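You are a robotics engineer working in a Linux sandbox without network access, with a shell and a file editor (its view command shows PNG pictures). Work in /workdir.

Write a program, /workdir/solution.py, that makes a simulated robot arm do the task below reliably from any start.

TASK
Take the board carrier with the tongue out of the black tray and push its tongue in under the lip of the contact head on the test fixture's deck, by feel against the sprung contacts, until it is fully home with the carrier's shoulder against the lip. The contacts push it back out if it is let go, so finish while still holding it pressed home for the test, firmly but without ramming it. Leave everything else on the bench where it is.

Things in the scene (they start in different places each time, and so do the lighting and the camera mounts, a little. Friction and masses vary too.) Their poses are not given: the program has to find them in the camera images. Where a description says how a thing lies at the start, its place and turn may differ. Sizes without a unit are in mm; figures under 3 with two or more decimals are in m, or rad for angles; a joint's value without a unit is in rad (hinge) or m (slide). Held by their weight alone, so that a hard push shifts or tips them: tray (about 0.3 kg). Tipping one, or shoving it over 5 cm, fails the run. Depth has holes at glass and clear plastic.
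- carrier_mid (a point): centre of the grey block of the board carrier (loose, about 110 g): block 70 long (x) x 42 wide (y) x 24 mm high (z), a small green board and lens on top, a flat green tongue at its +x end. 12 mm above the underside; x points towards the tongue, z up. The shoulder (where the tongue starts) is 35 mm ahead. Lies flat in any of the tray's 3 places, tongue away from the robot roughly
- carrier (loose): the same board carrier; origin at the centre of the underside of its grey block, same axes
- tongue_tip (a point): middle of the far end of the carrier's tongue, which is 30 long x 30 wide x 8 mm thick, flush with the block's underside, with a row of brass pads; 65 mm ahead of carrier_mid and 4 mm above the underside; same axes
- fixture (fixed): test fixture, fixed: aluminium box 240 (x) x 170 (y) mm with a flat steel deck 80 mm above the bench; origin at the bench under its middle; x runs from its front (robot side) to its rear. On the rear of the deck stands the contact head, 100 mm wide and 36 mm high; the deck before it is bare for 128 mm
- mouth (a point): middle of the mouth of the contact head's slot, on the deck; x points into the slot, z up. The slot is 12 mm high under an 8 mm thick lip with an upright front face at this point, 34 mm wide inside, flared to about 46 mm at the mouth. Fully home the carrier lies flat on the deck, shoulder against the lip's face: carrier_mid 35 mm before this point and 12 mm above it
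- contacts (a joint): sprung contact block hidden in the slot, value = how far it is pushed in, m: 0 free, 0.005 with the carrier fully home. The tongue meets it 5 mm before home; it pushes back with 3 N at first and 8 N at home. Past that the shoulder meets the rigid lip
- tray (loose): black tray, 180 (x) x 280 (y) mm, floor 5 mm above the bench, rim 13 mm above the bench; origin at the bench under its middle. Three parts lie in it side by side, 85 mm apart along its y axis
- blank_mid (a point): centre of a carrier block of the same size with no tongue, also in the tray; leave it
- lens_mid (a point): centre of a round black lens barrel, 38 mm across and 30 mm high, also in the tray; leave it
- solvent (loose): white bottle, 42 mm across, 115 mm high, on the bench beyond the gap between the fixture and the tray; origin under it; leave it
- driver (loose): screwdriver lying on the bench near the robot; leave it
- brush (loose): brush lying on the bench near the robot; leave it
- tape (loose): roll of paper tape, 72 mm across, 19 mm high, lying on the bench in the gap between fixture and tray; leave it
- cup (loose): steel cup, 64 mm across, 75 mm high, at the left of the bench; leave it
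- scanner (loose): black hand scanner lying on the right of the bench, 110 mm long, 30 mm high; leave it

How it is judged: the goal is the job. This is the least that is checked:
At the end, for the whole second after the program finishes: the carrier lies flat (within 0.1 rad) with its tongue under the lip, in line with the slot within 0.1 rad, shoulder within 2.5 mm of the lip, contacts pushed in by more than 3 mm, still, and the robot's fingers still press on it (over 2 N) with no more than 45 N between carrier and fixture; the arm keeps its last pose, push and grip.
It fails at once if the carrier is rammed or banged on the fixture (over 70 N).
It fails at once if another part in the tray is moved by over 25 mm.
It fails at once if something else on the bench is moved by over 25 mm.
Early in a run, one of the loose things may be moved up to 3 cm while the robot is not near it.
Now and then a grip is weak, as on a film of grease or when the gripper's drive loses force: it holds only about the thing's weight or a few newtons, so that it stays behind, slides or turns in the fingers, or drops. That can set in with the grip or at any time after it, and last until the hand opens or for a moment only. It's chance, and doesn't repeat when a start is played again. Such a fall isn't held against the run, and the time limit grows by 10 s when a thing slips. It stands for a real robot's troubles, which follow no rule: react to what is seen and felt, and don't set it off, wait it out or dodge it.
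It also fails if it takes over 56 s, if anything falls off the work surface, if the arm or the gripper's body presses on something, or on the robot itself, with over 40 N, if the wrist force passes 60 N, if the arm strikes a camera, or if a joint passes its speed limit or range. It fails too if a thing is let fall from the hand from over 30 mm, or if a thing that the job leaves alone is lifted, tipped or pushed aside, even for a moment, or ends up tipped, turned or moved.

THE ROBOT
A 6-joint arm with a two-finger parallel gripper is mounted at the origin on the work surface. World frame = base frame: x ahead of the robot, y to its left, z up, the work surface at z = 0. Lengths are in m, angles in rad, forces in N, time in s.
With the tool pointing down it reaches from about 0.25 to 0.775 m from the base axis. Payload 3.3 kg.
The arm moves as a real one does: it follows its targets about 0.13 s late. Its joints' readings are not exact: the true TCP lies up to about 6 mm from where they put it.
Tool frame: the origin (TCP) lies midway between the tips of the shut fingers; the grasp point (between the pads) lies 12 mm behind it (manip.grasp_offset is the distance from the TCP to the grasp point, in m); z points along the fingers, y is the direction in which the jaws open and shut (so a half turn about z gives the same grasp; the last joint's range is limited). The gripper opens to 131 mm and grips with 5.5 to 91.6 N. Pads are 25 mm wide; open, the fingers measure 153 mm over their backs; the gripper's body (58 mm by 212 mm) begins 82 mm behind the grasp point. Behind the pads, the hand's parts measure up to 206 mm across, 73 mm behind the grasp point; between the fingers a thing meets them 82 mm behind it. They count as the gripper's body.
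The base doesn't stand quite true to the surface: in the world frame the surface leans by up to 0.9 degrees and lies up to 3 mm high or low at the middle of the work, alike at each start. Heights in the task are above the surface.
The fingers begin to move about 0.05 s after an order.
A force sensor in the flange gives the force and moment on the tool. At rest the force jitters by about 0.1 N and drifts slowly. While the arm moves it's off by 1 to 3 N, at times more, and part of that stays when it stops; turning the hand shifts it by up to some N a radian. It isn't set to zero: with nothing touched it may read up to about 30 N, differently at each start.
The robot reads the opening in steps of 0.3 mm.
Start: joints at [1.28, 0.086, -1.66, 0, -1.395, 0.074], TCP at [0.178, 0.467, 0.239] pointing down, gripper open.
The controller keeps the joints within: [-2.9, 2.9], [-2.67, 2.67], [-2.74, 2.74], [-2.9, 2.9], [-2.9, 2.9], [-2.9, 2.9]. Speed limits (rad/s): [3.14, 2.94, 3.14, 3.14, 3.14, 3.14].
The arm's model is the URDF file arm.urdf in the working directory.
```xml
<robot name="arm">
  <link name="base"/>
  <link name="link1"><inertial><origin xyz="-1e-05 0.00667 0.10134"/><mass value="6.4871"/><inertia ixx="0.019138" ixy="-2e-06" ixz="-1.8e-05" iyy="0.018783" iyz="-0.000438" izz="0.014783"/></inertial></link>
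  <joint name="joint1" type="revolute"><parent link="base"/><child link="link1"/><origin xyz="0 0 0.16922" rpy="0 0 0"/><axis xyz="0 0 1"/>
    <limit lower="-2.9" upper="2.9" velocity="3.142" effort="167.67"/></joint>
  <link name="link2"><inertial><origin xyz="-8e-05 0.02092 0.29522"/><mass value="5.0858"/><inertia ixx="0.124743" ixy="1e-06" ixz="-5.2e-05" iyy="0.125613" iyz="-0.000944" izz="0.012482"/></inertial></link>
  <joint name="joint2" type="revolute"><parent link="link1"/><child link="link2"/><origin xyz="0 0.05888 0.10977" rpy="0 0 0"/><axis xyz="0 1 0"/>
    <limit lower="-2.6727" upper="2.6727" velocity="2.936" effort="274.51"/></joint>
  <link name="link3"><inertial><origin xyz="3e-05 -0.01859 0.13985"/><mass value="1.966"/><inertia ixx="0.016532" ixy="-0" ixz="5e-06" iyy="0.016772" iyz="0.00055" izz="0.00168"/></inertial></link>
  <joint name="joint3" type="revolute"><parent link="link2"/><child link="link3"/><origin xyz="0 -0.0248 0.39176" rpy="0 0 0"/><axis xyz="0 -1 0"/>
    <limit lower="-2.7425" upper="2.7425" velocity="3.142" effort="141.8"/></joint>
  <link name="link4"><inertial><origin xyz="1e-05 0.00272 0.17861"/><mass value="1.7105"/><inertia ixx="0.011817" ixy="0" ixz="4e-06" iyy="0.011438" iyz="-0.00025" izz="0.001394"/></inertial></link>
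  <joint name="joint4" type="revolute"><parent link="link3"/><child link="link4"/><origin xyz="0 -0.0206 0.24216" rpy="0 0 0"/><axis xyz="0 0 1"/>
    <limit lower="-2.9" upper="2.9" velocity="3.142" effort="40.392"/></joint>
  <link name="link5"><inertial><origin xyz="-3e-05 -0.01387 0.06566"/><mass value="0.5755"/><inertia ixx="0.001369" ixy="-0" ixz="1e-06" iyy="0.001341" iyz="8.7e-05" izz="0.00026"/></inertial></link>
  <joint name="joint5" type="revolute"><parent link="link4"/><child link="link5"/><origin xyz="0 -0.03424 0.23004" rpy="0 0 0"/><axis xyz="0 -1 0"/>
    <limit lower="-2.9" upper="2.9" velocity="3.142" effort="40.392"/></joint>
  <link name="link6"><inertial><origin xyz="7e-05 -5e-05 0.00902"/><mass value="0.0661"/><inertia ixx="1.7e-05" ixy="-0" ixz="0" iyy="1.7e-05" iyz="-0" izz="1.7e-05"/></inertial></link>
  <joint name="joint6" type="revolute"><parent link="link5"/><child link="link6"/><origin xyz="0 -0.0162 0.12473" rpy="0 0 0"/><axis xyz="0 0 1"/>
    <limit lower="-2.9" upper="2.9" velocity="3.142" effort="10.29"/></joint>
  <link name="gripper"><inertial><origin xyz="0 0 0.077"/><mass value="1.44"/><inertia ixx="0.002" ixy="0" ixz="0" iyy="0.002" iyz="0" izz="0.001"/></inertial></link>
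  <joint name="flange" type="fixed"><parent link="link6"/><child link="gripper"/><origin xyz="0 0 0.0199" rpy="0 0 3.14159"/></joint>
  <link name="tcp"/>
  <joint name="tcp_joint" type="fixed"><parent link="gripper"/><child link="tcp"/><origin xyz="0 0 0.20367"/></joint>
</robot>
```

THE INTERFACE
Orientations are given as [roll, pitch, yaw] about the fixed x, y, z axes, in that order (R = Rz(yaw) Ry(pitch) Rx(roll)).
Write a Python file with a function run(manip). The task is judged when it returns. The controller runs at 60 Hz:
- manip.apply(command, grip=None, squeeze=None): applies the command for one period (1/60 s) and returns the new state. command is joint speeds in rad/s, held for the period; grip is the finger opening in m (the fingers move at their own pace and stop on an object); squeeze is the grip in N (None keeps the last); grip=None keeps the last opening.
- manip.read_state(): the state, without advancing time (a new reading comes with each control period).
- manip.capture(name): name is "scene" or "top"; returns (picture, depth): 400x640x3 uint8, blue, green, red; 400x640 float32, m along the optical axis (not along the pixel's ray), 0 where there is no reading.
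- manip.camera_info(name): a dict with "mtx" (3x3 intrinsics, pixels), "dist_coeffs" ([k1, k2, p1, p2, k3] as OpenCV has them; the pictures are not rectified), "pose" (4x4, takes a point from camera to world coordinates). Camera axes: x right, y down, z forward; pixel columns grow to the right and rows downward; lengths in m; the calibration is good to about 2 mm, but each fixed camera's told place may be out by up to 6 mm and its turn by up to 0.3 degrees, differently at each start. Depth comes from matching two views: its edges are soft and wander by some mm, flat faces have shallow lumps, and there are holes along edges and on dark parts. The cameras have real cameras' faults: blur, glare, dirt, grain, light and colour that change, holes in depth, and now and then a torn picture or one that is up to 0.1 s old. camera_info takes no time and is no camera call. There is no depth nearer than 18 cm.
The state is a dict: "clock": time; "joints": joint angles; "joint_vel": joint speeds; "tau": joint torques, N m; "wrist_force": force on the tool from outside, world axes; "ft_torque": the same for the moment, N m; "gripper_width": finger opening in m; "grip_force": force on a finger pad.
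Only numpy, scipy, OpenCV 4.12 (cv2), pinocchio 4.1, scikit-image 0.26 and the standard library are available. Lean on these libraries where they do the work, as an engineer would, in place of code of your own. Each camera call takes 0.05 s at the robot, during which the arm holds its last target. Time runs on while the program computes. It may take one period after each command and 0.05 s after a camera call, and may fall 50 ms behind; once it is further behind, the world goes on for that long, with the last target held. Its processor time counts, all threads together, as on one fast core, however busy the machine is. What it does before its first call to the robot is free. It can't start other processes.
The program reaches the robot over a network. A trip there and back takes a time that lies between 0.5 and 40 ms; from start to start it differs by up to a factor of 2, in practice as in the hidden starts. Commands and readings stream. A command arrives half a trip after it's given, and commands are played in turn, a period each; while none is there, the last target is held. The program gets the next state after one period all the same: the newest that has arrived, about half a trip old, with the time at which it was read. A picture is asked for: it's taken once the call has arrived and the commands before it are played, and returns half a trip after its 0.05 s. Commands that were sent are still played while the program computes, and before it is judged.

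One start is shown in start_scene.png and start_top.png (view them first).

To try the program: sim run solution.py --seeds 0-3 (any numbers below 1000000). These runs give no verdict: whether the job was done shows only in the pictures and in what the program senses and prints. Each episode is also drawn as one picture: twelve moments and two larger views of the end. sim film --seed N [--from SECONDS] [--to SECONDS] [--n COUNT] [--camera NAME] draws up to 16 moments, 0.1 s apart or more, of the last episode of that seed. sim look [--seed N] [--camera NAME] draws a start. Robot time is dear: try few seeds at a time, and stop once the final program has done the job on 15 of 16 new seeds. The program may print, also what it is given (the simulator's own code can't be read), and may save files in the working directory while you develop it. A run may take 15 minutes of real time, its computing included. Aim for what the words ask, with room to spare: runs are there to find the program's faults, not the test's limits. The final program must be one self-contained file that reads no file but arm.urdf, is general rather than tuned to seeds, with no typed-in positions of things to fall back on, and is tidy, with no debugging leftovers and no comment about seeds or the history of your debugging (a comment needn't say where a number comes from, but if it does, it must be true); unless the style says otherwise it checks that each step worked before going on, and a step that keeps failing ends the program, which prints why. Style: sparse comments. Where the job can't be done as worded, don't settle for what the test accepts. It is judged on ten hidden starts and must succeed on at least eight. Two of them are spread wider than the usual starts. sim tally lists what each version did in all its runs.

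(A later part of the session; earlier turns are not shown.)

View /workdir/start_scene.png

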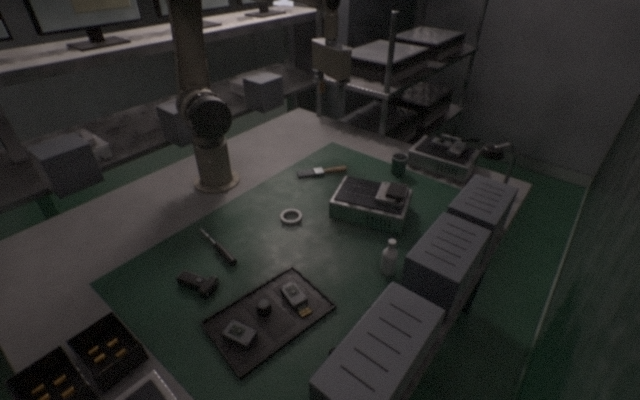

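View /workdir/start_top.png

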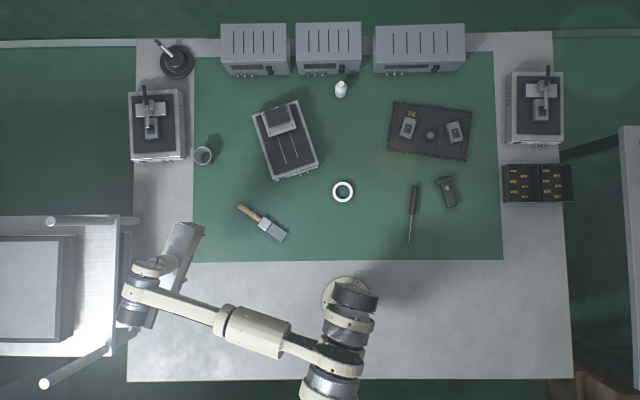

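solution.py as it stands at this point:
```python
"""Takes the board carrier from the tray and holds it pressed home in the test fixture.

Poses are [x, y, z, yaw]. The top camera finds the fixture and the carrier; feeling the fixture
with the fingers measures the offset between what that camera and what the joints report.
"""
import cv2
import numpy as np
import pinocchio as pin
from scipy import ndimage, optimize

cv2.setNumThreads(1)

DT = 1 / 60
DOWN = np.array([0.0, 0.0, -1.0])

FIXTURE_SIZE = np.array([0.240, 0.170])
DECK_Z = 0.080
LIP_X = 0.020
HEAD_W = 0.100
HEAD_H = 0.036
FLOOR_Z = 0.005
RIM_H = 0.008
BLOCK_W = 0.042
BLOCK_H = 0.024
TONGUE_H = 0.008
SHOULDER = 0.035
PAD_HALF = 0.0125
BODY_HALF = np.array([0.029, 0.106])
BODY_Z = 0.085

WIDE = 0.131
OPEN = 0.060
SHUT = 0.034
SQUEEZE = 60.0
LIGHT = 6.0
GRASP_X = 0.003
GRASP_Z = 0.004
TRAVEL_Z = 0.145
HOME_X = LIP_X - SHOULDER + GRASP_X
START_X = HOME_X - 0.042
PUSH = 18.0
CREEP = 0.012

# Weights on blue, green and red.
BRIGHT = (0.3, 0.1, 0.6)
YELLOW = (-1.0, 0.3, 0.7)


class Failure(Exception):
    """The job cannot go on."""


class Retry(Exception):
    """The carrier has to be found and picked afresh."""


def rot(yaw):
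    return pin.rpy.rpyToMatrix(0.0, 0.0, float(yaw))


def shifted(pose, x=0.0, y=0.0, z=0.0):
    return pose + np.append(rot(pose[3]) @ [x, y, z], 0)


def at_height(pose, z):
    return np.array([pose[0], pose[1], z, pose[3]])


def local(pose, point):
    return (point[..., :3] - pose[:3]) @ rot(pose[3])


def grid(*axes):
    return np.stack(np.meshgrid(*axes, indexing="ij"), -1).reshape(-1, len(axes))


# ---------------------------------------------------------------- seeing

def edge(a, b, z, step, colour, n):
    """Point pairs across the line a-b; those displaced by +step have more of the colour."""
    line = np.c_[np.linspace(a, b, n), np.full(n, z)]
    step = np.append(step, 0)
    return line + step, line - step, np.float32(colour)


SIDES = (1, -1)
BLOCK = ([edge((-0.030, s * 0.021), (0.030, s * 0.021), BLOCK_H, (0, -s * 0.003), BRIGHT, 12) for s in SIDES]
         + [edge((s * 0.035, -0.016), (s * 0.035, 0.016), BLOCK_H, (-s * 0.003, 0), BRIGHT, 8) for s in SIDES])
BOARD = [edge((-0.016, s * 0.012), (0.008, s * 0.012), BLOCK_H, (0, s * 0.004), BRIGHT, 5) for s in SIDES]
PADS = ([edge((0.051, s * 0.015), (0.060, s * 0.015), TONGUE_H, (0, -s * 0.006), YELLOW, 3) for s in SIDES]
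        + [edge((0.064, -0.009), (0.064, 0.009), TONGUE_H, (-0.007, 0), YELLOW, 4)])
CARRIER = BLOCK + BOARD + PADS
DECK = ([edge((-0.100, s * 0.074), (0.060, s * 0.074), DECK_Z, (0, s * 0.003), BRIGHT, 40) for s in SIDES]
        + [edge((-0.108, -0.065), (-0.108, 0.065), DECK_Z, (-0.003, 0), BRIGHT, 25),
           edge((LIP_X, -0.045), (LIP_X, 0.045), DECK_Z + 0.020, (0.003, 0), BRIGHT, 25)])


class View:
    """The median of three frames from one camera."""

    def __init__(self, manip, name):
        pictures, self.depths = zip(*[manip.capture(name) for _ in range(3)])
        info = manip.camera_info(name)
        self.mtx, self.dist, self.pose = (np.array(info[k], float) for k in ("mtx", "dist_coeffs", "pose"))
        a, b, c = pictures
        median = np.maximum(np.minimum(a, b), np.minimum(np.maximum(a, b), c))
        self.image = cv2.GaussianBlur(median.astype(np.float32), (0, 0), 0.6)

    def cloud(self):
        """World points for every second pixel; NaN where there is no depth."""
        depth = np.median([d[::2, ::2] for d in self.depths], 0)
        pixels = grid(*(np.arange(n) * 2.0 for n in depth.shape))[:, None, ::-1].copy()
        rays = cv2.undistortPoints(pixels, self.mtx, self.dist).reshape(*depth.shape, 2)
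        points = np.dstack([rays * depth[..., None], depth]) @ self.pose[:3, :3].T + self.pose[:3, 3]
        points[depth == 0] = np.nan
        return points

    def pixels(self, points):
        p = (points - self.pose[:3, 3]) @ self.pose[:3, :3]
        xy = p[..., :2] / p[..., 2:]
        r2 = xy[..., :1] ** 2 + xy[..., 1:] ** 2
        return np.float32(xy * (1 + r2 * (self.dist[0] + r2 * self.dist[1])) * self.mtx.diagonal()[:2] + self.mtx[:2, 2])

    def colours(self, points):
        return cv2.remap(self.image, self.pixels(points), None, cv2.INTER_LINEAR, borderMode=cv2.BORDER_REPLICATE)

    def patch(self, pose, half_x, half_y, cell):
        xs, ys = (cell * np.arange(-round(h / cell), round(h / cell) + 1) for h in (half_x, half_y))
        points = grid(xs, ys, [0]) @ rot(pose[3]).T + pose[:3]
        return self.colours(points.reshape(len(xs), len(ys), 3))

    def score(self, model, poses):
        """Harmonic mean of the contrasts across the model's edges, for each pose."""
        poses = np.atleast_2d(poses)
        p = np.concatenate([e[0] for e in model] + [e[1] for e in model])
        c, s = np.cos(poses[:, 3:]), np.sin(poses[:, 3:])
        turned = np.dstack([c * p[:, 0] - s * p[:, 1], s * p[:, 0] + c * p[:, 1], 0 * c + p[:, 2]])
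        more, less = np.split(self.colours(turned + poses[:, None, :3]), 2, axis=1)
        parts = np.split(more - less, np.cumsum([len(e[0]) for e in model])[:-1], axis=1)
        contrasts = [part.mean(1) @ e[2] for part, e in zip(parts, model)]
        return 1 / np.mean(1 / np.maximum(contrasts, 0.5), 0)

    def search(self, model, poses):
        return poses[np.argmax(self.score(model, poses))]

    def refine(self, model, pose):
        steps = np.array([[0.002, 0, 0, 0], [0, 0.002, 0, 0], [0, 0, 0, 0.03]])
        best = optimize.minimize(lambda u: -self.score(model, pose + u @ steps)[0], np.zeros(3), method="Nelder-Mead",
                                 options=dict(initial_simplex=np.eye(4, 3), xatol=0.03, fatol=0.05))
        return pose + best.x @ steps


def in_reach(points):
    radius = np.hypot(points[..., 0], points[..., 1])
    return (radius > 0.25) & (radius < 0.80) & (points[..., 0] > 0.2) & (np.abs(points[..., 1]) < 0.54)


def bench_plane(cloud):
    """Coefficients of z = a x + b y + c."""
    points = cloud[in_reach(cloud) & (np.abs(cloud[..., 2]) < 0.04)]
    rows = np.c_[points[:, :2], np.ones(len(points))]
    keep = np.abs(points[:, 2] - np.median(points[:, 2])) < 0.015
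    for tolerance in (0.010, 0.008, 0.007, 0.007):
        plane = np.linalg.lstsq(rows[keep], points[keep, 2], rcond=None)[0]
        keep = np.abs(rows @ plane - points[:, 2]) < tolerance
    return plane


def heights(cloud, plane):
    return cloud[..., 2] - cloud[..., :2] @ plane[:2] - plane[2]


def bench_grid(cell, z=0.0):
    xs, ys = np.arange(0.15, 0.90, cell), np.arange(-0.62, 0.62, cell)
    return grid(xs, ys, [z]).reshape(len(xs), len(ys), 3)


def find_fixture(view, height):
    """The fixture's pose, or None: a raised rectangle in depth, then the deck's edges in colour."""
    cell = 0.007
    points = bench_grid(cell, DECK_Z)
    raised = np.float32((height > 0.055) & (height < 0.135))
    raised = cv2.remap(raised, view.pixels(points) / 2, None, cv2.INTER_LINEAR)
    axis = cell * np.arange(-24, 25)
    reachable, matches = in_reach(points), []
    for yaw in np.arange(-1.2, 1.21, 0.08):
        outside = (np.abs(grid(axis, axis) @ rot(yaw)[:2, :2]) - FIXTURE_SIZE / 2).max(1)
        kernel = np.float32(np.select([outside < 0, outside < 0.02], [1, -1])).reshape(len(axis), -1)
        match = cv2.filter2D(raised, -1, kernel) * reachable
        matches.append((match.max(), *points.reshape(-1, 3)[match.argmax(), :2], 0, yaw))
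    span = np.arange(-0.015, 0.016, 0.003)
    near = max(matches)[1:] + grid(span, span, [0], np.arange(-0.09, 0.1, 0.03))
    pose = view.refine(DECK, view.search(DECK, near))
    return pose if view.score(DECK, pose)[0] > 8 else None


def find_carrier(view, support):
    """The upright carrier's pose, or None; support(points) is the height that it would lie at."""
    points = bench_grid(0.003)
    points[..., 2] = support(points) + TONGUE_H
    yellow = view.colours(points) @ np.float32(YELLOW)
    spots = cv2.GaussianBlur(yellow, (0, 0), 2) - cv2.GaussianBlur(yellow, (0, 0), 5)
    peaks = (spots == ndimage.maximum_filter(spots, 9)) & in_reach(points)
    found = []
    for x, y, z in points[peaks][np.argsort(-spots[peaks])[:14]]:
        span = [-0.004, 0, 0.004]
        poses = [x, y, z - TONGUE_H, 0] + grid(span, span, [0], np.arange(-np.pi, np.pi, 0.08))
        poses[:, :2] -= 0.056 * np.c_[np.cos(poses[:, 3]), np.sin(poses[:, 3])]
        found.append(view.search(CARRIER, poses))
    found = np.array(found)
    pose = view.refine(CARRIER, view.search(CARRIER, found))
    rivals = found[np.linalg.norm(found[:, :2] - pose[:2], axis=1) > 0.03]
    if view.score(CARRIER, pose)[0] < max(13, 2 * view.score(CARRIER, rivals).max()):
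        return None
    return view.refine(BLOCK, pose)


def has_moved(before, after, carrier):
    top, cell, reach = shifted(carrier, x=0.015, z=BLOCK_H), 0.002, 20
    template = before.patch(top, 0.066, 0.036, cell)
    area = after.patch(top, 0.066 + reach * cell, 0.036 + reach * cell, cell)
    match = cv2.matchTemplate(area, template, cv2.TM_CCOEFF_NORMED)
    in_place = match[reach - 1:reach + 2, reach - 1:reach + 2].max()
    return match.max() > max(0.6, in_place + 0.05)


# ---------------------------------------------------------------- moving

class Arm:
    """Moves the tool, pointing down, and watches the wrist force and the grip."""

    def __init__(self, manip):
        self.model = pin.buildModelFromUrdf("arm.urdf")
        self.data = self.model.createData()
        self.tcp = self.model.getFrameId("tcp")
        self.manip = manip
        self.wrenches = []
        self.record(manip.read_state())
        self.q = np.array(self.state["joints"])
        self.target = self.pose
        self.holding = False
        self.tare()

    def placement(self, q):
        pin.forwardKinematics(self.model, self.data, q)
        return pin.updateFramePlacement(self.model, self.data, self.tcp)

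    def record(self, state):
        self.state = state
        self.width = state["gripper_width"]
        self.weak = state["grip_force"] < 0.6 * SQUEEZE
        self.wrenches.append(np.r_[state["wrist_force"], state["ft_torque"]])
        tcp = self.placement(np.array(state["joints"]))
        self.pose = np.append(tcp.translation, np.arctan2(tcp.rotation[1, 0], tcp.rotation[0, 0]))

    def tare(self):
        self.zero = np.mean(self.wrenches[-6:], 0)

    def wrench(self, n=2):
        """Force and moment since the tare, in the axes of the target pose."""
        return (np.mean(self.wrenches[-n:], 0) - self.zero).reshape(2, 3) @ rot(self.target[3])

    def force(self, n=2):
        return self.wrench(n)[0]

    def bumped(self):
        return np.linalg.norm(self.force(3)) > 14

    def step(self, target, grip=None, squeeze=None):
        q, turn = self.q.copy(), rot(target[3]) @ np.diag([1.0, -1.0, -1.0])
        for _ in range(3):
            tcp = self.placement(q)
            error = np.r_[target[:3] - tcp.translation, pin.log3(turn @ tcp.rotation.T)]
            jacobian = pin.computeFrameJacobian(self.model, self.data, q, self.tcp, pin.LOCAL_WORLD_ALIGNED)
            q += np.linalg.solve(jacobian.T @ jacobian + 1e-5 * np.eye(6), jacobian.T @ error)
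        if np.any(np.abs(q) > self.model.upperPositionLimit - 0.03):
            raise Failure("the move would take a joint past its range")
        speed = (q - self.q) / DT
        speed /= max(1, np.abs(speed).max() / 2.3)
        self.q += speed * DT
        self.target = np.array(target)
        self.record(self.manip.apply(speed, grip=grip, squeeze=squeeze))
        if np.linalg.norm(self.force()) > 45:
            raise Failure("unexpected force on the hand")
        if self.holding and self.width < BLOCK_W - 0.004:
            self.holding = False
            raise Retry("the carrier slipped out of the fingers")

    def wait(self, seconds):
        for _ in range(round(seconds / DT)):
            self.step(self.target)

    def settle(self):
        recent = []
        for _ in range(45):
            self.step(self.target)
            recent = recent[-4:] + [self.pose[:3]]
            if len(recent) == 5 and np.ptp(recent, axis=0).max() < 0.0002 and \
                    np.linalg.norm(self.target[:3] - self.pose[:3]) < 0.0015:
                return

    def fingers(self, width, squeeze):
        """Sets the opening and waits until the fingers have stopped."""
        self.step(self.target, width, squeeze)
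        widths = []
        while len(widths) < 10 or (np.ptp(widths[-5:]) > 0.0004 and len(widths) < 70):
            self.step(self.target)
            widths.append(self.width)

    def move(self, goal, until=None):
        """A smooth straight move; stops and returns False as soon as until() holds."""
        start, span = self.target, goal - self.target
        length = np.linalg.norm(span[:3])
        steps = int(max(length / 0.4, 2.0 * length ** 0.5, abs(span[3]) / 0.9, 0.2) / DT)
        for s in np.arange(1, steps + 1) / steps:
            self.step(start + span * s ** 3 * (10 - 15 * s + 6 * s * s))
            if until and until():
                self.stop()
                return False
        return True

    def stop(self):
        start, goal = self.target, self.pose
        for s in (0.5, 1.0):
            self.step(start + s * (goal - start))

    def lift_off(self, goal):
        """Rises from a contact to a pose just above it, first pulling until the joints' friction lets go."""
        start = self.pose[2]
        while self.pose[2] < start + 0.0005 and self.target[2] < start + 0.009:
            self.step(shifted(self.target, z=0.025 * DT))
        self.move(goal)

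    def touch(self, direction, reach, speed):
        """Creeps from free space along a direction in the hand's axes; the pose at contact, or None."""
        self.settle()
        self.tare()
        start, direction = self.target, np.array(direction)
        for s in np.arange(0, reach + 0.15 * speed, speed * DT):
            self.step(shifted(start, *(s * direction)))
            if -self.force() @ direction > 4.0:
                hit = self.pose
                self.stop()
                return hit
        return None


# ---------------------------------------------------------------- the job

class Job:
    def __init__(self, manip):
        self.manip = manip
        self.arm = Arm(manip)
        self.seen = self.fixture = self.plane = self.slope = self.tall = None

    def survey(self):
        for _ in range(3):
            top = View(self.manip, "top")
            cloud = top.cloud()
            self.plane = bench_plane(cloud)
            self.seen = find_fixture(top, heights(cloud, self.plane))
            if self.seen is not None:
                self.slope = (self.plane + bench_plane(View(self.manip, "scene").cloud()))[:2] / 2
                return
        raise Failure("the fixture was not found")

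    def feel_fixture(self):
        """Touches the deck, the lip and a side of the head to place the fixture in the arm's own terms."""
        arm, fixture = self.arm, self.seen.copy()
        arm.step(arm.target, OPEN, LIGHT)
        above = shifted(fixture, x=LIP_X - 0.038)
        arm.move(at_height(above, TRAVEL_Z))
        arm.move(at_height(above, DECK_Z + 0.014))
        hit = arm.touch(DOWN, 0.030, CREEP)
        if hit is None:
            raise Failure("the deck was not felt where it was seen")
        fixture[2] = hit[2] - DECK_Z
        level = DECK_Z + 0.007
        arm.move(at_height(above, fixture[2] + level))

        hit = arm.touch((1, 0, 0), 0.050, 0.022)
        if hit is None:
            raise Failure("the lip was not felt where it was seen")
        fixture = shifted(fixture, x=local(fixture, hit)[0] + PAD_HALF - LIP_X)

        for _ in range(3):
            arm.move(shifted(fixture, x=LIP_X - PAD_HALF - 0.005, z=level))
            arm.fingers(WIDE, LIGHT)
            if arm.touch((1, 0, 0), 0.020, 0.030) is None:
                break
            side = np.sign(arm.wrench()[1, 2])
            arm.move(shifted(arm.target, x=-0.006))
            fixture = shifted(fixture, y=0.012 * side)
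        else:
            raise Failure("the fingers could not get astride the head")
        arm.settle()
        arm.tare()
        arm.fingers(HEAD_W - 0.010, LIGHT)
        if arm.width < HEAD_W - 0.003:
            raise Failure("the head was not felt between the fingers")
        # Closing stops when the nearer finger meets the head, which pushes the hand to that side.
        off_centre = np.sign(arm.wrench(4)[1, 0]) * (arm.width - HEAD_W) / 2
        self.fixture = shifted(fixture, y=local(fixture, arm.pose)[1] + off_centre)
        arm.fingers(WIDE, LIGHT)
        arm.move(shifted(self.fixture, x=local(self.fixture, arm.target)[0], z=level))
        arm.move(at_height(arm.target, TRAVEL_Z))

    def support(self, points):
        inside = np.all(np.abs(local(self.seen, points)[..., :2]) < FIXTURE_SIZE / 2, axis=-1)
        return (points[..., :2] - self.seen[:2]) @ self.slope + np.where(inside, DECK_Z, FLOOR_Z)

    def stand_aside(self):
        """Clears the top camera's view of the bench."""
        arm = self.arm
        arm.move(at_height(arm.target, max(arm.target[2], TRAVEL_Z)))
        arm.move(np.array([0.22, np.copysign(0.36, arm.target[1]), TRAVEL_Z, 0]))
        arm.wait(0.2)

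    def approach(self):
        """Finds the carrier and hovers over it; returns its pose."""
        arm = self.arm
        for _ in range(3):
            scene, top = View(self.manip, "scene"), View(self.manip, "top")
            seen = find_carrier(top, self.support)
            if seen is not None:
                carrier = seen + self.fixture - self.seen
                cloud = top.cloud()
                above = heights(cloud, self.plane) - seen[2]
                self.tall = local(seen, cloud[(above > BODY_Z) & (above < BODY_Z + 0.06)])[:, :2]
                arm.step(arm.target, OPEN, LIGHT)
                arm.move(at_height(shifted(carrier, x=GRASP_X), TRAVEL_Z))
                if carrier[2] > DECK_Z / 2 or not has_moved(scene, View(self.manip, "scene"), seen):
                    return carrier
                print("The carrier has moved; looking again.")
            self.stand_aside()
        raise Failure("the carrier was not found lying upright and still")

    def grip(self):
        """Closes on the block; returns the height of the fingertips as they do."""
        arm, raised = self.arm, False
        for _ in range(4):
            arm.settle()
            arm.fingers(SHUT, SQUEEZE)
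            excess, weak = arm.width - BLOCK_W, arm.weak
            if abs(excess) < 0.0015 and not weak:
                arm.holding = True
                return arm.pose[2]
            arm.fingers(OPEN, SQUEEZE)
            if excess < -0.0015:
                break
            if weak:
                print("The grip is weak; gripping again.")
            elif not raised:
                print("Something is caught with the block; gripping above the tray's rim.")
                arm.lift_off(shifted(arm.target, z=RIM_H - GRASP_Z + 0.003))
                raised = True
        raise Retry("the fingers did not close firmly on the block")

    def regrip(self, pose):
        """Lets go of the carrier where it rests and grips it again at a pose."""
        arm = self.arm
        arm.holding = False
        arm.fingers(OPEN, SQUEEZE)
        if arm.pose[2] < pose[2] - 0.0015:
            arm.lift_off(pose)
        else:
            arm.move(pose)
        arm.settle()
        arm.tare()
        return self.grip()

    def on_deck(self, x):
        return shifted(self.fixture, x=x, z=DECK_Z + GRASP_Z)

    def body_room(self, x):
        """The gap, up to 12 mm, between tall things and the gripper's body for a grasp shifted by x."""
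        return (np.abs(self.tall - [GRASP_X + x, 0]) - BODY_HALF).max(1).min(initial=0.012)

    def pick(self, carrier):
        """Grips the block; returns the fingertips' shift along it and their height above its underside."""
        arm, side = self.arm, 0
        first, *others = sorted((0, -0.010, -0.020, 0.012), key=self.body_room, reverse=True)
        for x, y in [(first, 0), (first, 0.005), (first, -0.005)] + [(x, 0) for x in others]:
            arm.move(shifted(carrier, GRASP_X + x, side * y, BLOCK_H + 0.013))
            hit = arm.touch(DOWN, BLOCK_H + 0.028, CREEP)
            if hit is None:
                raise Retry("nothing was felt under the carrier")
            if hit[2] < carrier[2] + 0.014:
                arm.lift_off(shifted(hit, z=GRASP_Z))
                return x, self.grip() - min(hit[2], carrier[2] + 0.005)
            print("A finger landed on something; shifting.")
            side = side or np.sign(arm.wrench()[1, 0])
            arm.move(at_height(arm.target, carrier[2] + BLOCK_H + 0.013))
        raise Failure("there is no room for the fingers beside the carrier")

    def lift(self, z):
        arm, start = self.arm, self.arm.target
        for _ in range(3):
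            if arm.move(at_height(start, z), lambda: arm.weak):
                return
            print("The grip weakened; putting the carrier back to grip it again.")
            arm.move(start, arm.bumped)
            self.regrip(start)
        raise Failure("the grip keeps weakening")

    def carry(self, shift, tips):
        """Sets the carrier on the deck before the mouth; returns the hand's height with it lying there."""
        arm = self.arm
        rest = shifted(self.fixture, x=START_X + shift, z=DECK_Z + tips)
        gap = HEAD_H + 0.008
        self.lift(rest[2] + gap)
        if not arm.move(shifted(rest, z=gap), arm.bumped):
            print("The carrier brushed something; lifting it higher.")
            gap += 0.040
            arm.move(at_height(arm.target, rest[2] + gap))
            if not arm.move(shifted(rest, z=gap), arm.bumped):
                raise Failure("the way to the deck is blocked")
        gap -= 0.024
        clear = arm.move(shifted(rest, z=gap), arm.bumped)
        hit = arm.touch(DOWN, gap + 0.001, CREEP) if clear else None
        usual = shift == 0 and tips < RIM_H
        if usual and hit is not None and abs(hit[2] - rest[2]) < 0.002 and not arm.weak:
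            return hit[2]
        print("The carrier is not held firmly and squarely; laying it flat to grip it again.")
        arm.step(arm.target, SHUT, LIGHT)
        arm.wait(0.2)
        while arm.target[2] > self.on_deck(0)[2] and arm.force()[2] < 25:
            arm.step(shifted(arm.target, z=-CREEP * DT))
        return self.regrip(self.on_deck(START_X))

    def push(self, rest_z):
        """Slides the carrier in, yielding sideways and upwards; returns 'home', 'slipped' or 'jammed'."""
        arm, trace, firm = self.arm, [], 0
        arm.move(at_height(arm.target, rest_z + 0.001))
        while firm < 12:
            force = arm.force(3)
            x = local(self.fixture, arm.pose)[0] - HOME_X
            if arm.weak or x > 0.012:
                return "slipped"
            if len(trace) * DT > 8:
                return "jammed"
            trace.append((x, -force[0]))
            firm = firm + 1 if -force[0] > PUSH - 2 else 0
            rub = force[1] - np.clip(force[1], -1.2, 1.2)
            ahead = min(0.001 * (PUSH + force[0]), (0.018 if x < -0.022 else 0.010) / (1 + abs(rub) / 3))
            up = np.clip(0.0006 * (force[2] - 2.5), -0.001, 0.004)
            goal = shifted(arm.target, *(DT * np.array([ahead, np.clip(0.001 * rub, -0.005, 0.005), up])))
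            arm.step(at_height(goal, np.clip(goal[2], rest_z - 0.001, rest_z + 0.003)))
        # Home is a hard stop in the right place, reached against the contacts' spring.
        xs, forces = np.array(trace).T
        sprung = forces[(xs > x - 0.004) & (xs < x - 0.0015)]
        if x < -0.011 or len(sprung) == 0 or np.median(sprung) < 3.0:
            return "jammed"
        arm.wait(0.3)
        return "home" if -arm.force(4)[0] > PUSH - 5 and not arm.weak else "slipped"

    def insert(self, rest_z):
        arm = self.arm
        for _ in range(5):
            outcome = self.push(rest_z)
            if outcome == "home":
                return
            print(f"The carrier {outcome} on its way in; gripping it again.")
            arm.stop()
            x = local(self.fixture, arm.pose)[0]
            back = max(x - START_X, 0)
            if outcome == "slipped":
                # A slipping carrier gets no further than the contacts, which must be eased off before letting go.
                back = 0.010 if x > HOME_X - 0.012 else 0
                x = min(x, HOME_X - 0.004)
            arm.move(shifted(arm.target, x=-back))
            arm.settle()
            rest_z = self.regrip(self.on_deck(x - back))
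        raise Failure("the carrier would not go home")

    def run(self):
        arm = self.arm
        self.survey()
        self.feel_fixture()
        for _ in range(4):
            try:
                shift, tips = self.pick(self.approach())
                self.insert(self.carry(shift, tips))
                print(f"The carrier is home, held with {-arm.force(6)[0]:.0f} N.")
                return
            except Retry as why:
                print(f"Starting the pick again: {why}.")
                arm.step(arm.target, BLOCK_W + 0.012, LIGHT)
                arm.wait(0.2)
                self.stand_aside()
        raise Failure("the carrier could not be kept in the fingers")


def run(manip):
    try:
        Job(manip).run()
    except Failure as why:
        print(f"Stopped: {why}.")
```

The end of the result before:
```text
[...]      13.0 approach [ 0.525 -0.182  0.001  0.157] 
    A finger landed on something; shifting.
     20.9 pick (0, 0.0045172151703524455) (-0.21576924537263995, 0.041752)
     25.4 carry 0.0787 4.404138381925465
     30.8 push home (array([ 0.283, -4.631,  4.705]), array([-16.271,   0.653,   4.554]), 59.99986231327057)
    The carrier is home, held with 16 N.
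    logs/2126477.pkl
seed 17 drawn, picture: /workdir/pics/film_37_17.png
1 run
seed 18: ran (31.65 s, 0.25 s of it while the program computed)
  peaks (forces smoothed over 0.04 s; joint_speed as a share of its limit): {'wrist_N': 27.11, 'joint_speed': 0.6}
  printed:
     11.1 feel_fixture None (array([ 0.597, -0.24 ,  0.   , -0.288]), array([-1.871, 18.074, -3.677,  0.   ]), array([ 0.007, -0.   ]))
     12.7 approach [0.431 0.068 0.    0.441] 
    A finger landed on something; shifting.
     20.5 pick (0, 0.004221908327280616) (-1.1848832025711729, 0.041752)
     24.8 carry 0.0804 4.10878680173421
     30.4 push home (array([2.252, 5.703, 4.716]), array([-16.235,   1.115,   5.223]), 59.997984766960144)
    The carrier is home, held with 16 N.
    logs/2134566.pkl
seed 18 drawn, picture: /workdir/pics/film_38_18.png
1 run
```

```bash
cd /workdir; python3 - <<'E'
s=open('solution.py').read()
a="        return np.float32(xy * (1 + r2 * (self.dist[0] + r2 * self.dist[1])) * self.mtx.diagonal()[:2] + self.mtx[:2, 2])\n"
assert a in s
s=s.replace(a,"        distorted = xy * (1 + r2 * (self.dist[0] + r2 * self.dist[1]))\n        return np.float32(distorted * self.mtx.diagonal()[:2] + self.mtx[:2, 2])\n")
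open('solution.py','w').write(s)
E
awk 'length>120' solution.py; sim run solution.py --seeds 100-107 | grep -v "printed:"
```

```text
seed 100: ran (27.28 s, 0.28 s of it while the program computed)
  peaks (forces smoothed over 0.04 s; joint_speed as a share of its limit): {'wrist_N': 18.73, 'joint_speed': 0.66}
    The carrier is home, held with 17 N.
seed 101: ran (29.51 s, 0.46 s of it while the program computed)
  peaks (forces smoothed over 0.04 s; joint_speed as a share of its limit): {'wrist_N': 17.86, 'joint_speed': 0.62}
    The carrier is not held firmly and squarely; laying it flat to grip it again.
    The carrier is home, held with 16 N.
seed 102: ran (27.03 s, 0.43 s of it while the program computed)
  peaks (forces smoothed over 0.04 s; joint_speed as a share of its limit): {'wrist_N': 17.01, 'joint_speed': 0.73}
    The carrier is home, held with 17 N.
seed 103: ran (27.91 s, 0.28 s of it while the program computed)
  peaks (forces smoothed over 0.04 s; joint_speed as a share of its limit): {'wrist_N': 23.4, 'joint_speed': 0.61}
    The carrier is home, held with 17 N.
seed 104: ran (28.02 s, 0.23 s of it while the program computed)
  peaks (forces smoothed over 0.04 s; joint_speed as a share of its limit): {'wrist_N': 29.45, 'joint_speed': 0.56}
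    The carrier is home, held with 17 N.
seed 105: ran (26.85 s, 0.25 s of it while the program computed)
  peaks (forces smoothed over 0.04 s; joint_speed as a share of its limit): {'wrist_N': 20.69, 'joint_speed': 0.48}
    The carrier is home, held with 17 N.
seed 106: ran (29.86 s, 0.46 s of it while the program computed)
  peaks (forces smoothed over 0.04 s; joint_speed as a share of its limit): {'wrist_N': 17.59, 'joint_speed': 0.61}
    The carrier is not held firmly and squarely; laying it flat to grip it again.
    The carrier is home, held with 16 N.
seed 107: ran (27.53 s, 0.42 s of it while the program computed)
  peaks (forces smoothed over 0.04 s; joint_speed as a share of its limit): {'wrist_N': 23.41, 'joint_speed': 0.39}
    The carrier is home, held with 16 N.
seed 100 drawn, picture: /workdir/pics/film_46_100.png
seed 101 drawn, picture: /workdir/pics/film_46_101.png
seed 102 drawn, picture: /workdir/pics/film_46_102.png
seed 103 drawn, picture: /workdir/pics/film_46_103.png
seed 104 drawn, picture: /workdir/pics/film_46_104.png
seed 105 drawn, picture: /workdir/pics/film_46_105.png
seed 106 drawn, picture: /workdir/pics/film_46_106.png
seed 107 drawn, picture: /workdir/pics/film_46_107.png
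8 run
```

```bash
cd /workdir; sim run solution.py --seeds 108-115 | grep -v "printed:"; sim tally | tail -4; python3 - <<'E'
import cv2,glob,numpy as np
T=[]
for s in range(100,116):
    im=cv2.imread(sorted(glob.glob('pics/film_*_%d.png'%s))[-1]);T.append(im[675:])
for k in (0,1):
    X=[np.hstack([t[60:330,130:500],t[140:410,760:1130]]) for t in T[8*k:8*k+8]]
    cv2.imwrite('pics/end%d.png'%k,cv2.resize(np.vstack([np.hstack(X[i:i+2]) for i in range(0,8,2)]),None,fx=1.3,fy=1.3,interpolation=cv2.INTER_CUBIC))
E
```

View /workdir/pics/end0.png

View /workdir/pics/end1.png

```text
seed 108: ran (27.09 s, 0.27 s of it while the program computed)
  peaks (forces smoothed over 0.04 s; joint_speed as a share of its limit): {'wrist_N': 17.47, 'joint_speed': 0.39}
    The carrier is home, held with 17 N.
seed 109: ran (30.18 s, 0.42 s of it while the program computed)
  peaks (forces smoothed over 0.04 s; joint_speed as a share of its limit): {'wrist_N': 16.89, 'joint_speed': 0.63}
    The carrier is home, held with 17 N.
seed 110: ran (30.72 s, 0.46 s of it while the program computed)
  peaks (forces smoothed over 0.04 s; joint_speed as a share of its limit): {'wrist_N': 25.28, 'joint_speed': 0.63}
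    The carrier is not held firmly and squarely; laying it flat to grip it again.
    The carrier slipped on its way in; gripping it again.
    The carrier is home, held with 16 N.
seed 111: ran (26.98 s, 0.23 s of it while the program computed)
  peaks (forces smoothed over 0.04 s; joint_speed as a share of its limit): {'wrist_N': 19.29, 'joint_speed': 0.45}
    The carrier is home, held with 16 N.
seed 112: ran (27.92 s, 0.23 s of it while the program computed)
  peaks (forces smoothed over 0.04 s; joint_speed as a share of its limit): {'wrist_N': 21.73, 'joint_speed': 0.63}
    The carrier is home, held with 17 N.
seed 113: ran (26.72 s, 0.24 s of it while the program computed)
  peaks (forces smoothed over 0.04 s; joint_speed as a share of its limit): {'wrist_N': 21.83, 'joint_speed': 0.4}
    The carrier is home, held with 17 N.
seed 114: ran (28.39 s, 0.33 s of it while the program computed)
  peaks (forces smoothed over 0.04 s; joint_speed as a share of its limit): {'wrist_N': 17.63, 'joint_speed': 0.62}
    The carrier is home, held with 17 N.
seed 115: ran (28.22 s, 0.28 s of it while the program computed)
  peaks (forces smoothed over 0.04 s; joint_speed as a share of its limit): {'wrist_N': 22.1, 'joint_speed': 0.66}
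    The carrier is home, held with 17 N.
seed 108 drawn, picture: /workdir/pics/film_54_108.png
seed 109 drawn, picture: /workdir/pics/film_54_109.png
seed 110 drawn, picture: /workdir/pics/film_54_110.png
seed 111 drawn, picture: /workdir/pics/film_54_111.png
seed 112 drawn, picture: /workdir/pics/film_54_112.png
seed 113 drawn, picture: /workdir/pics/film_54_113.png
seed 114 drawn, picture: /workdir/pics/film_54_114.png
seed 115 drawn, picture: /workdir/pics/film_54_115.png
8 run
version 14, i1.py: 2 runs, on seeds 14,16; peak wrist force 23 N, highest fall 69 mm, largest shift of a thing to be left alone 1 mm
version 15, i1.py: 1 runs, on seeds 17; peak wrist force 21 N, highest fall 0 mm, largest shift of a thing to be left alone 0 mm
version 16, i2.py: 1 runs, on seeds 18; peak wrist force 27 N, highest fall 0 mm, largest shift of a thing to be left alone 0 mm
version 17, solution.py as it stands: 16 runs, on seeds 100-115; peak wrist force 29 N, highest fall 0 mm, largest shift of a thing to be left alone 0 mm
```

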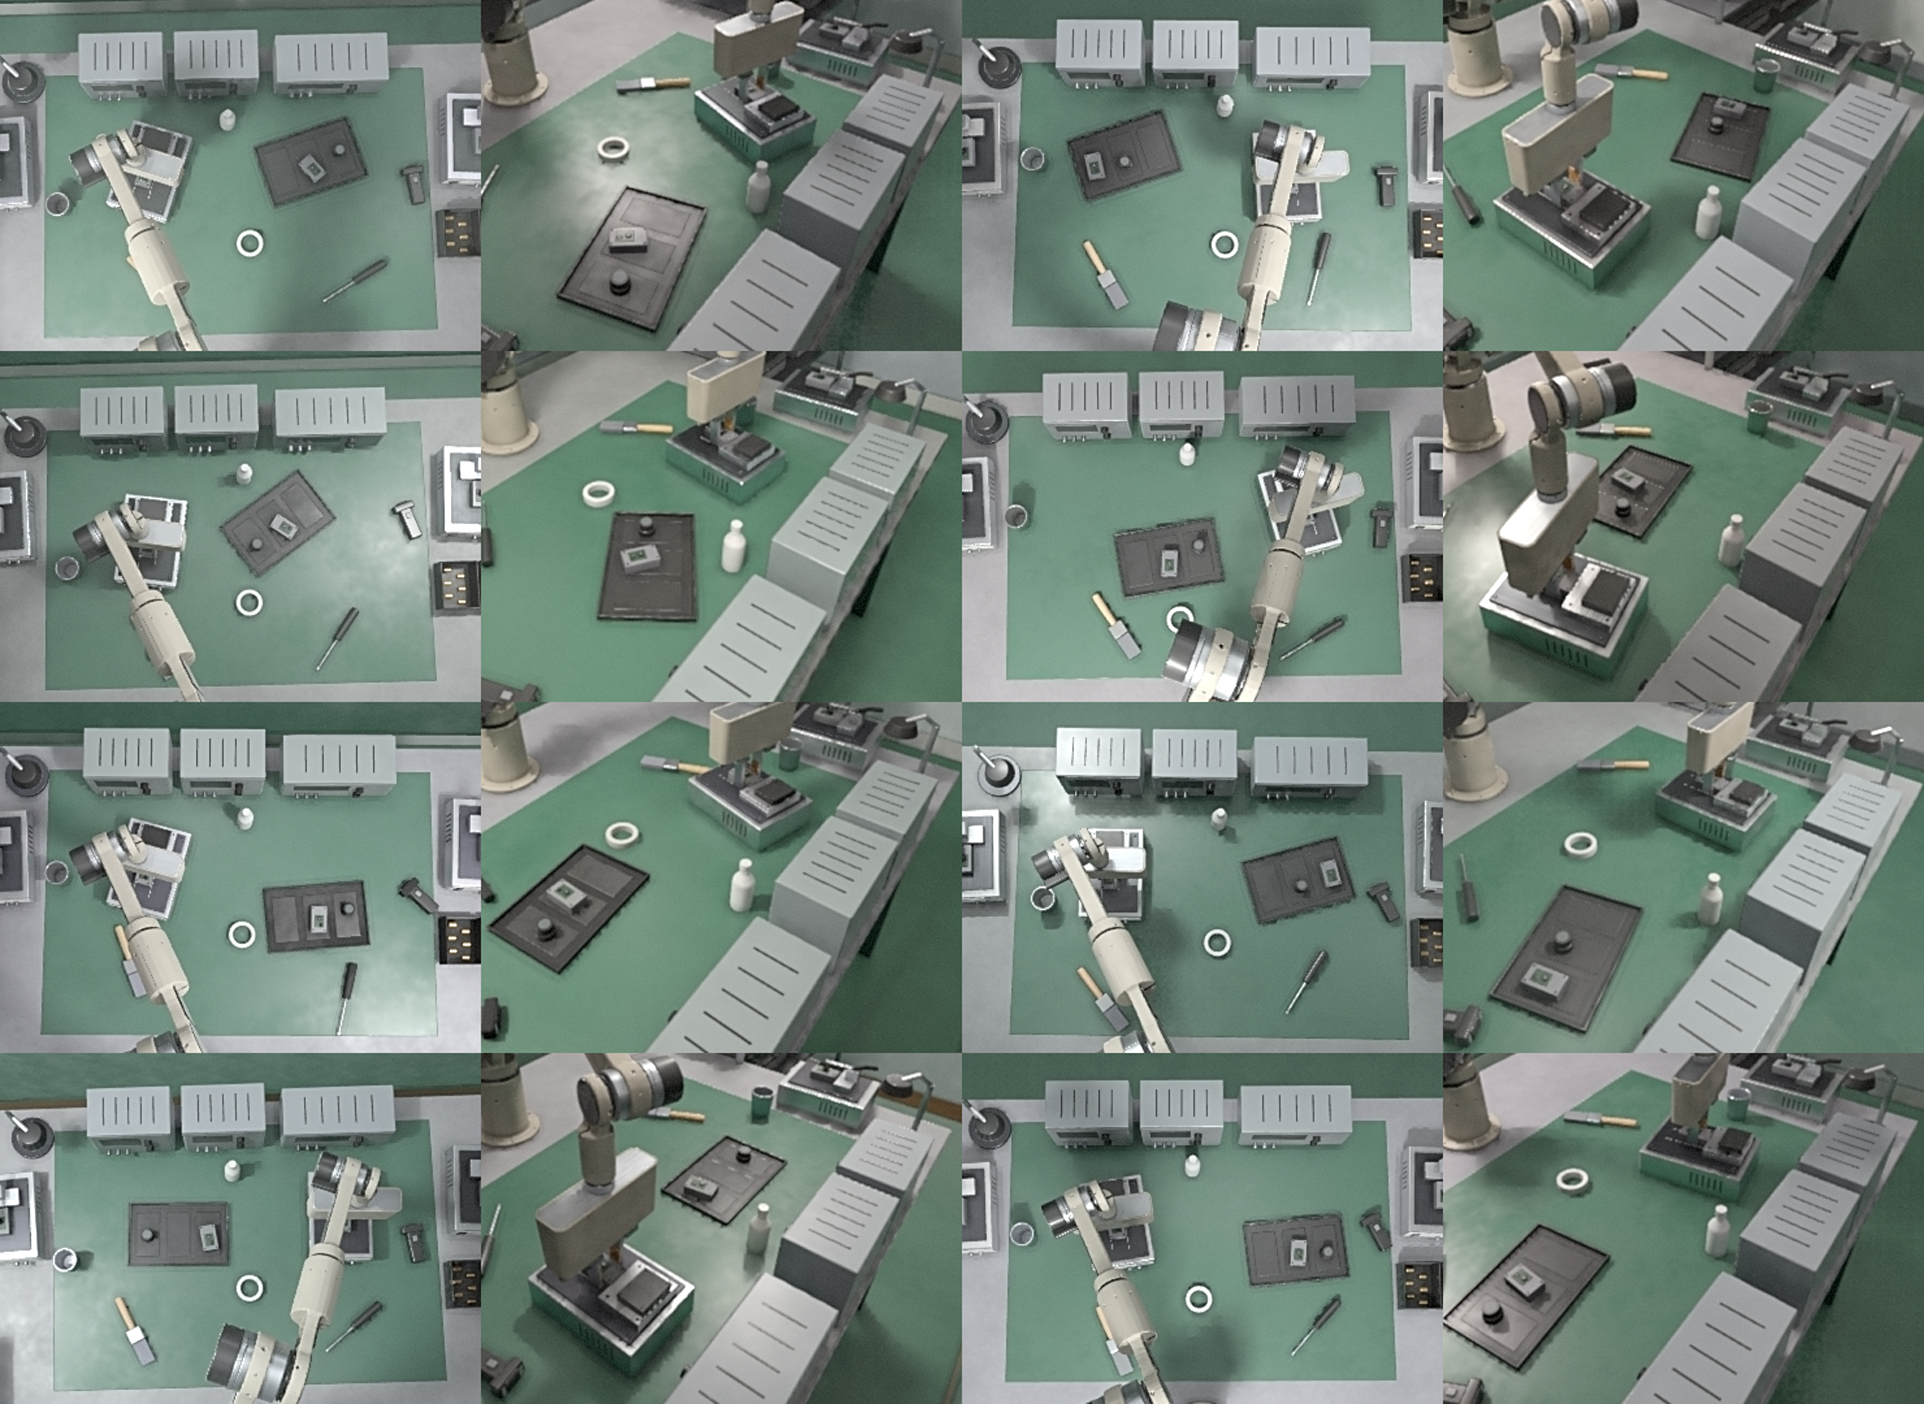

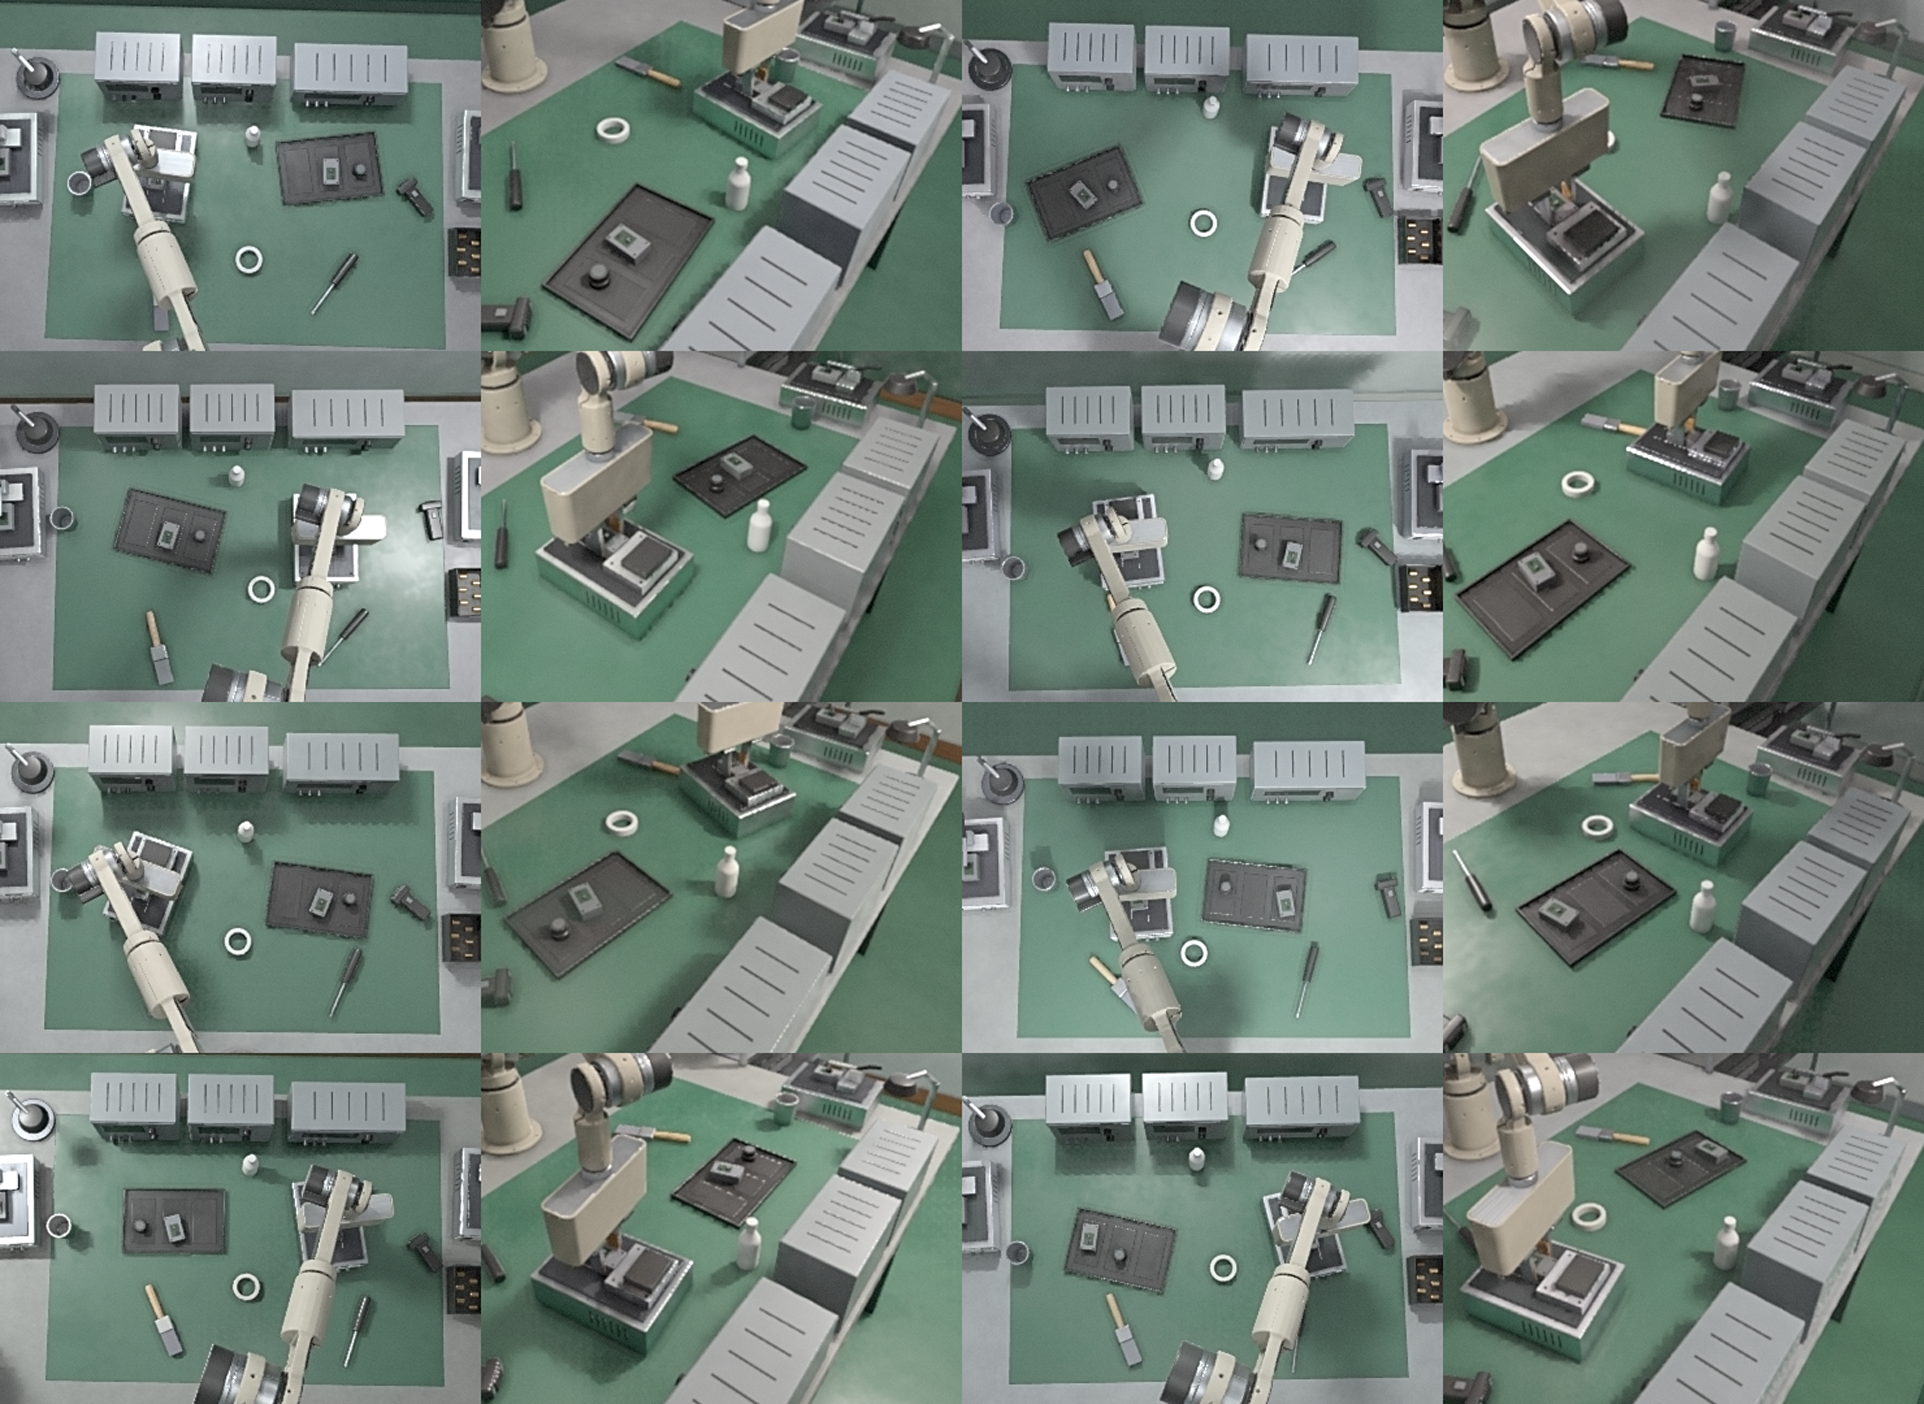

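```bash
cd /workdir; sim tally; mkdir -p dev_files; mv *.py dev_files/; mv dev_files/solution.py .; sim tally | tail -1
```

View /workdir/pics/film_54_109.png

```text
versions 1-5: 15 runs
version 6, dev.py: 4 runs, on seeds 0-3; peak wrist force 60 N, highest fall 0 mm, largest shift of a thing to be left alone 0 mm
version 7, dev.py: 8 runs, on seeds 0-2,4-8; peak wrist force 28 N, highest fall 0 mm, largest shift of a thing to be left alone 0 mm
version 8, i1.py: 1 runs, on seeds 9; peak wrist force 21 N, highest fall 0 mm, largest shift of a thing to be left alone 0 mm
version 9, i2.py: 2 runs, on seeds 10-11; peak wrist force 35 N, highest fall 81 mm, largest shift of a thing to be left alone 0 mm
version 10, i3.py: 1 runs, on seeds 12; peak wrist force 26 N, highest fall 0 mm, largest shift of a thing to be left alone 0 mm
version 11, i4.py: 1 runs, on seeds 13; peak wrist force 22 N, highest fall 0 mm, largest shift of a thing to be left alone 0 mm
version 12, i1.py: 1 runs, on seeds 14; peak wrist force 26 N, highest fall 72 mm, largest shift of a thing to be left alone 14 mm
version 13, i2.py: 1 runs, on seeds 15; peak wrist force 26 N, highest fall 7 mm, largest shift of a thing to be left alone 0 mm
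version 14, i1.py: 2 runs, on seeds 14,16; peak wrist force 23 N, highest fall 69 mm, largest shift of a thing to be left alone 1 mm
version 15, i1.py: 1 runs, on seeds 17; peak wrist force 21 N, highest fall 0 mm, largest shift of a thing to be left alone 0 mm
version 16, i2.py: 1 runs, on seeds 18; peak wrist force 27 N, highest fall 0 mm, largest shift of a thing to be left alone 0 mm
version 17, solution.py as it stands: 16 runs, on seeds 100-115; peak wrist force 29 N, highest fall 0 mm, largest shift of a thing to be left alone 0 mm
version 17, solution.py as it stands: 16 runs, on seeds 100-115; peak wrist force 29 N, highest fall 0 mm, largest shift of a thing to be left alone 0 mm
```

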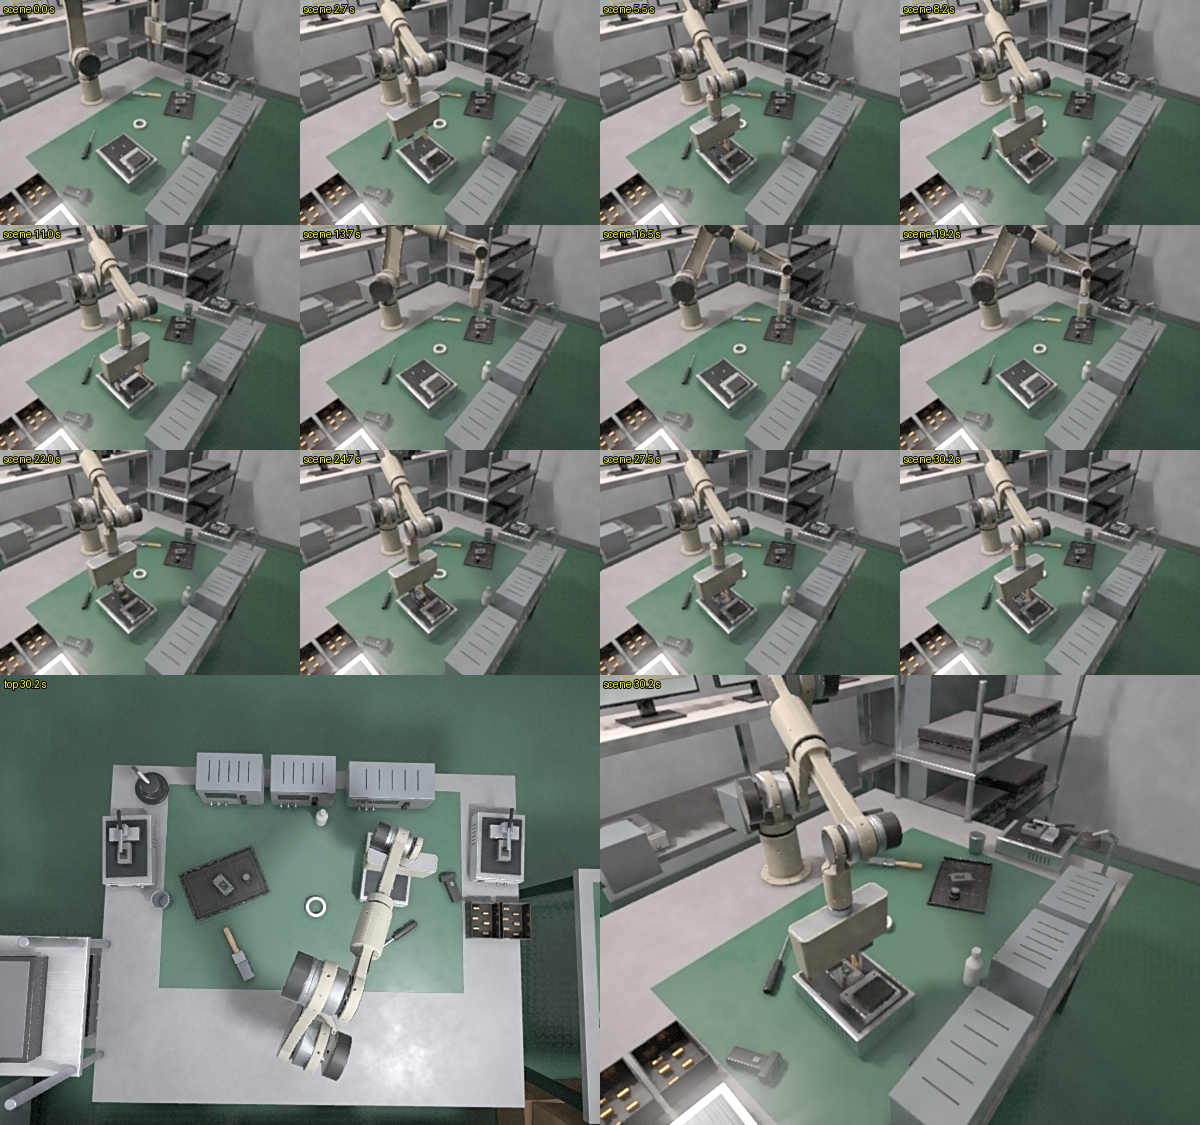

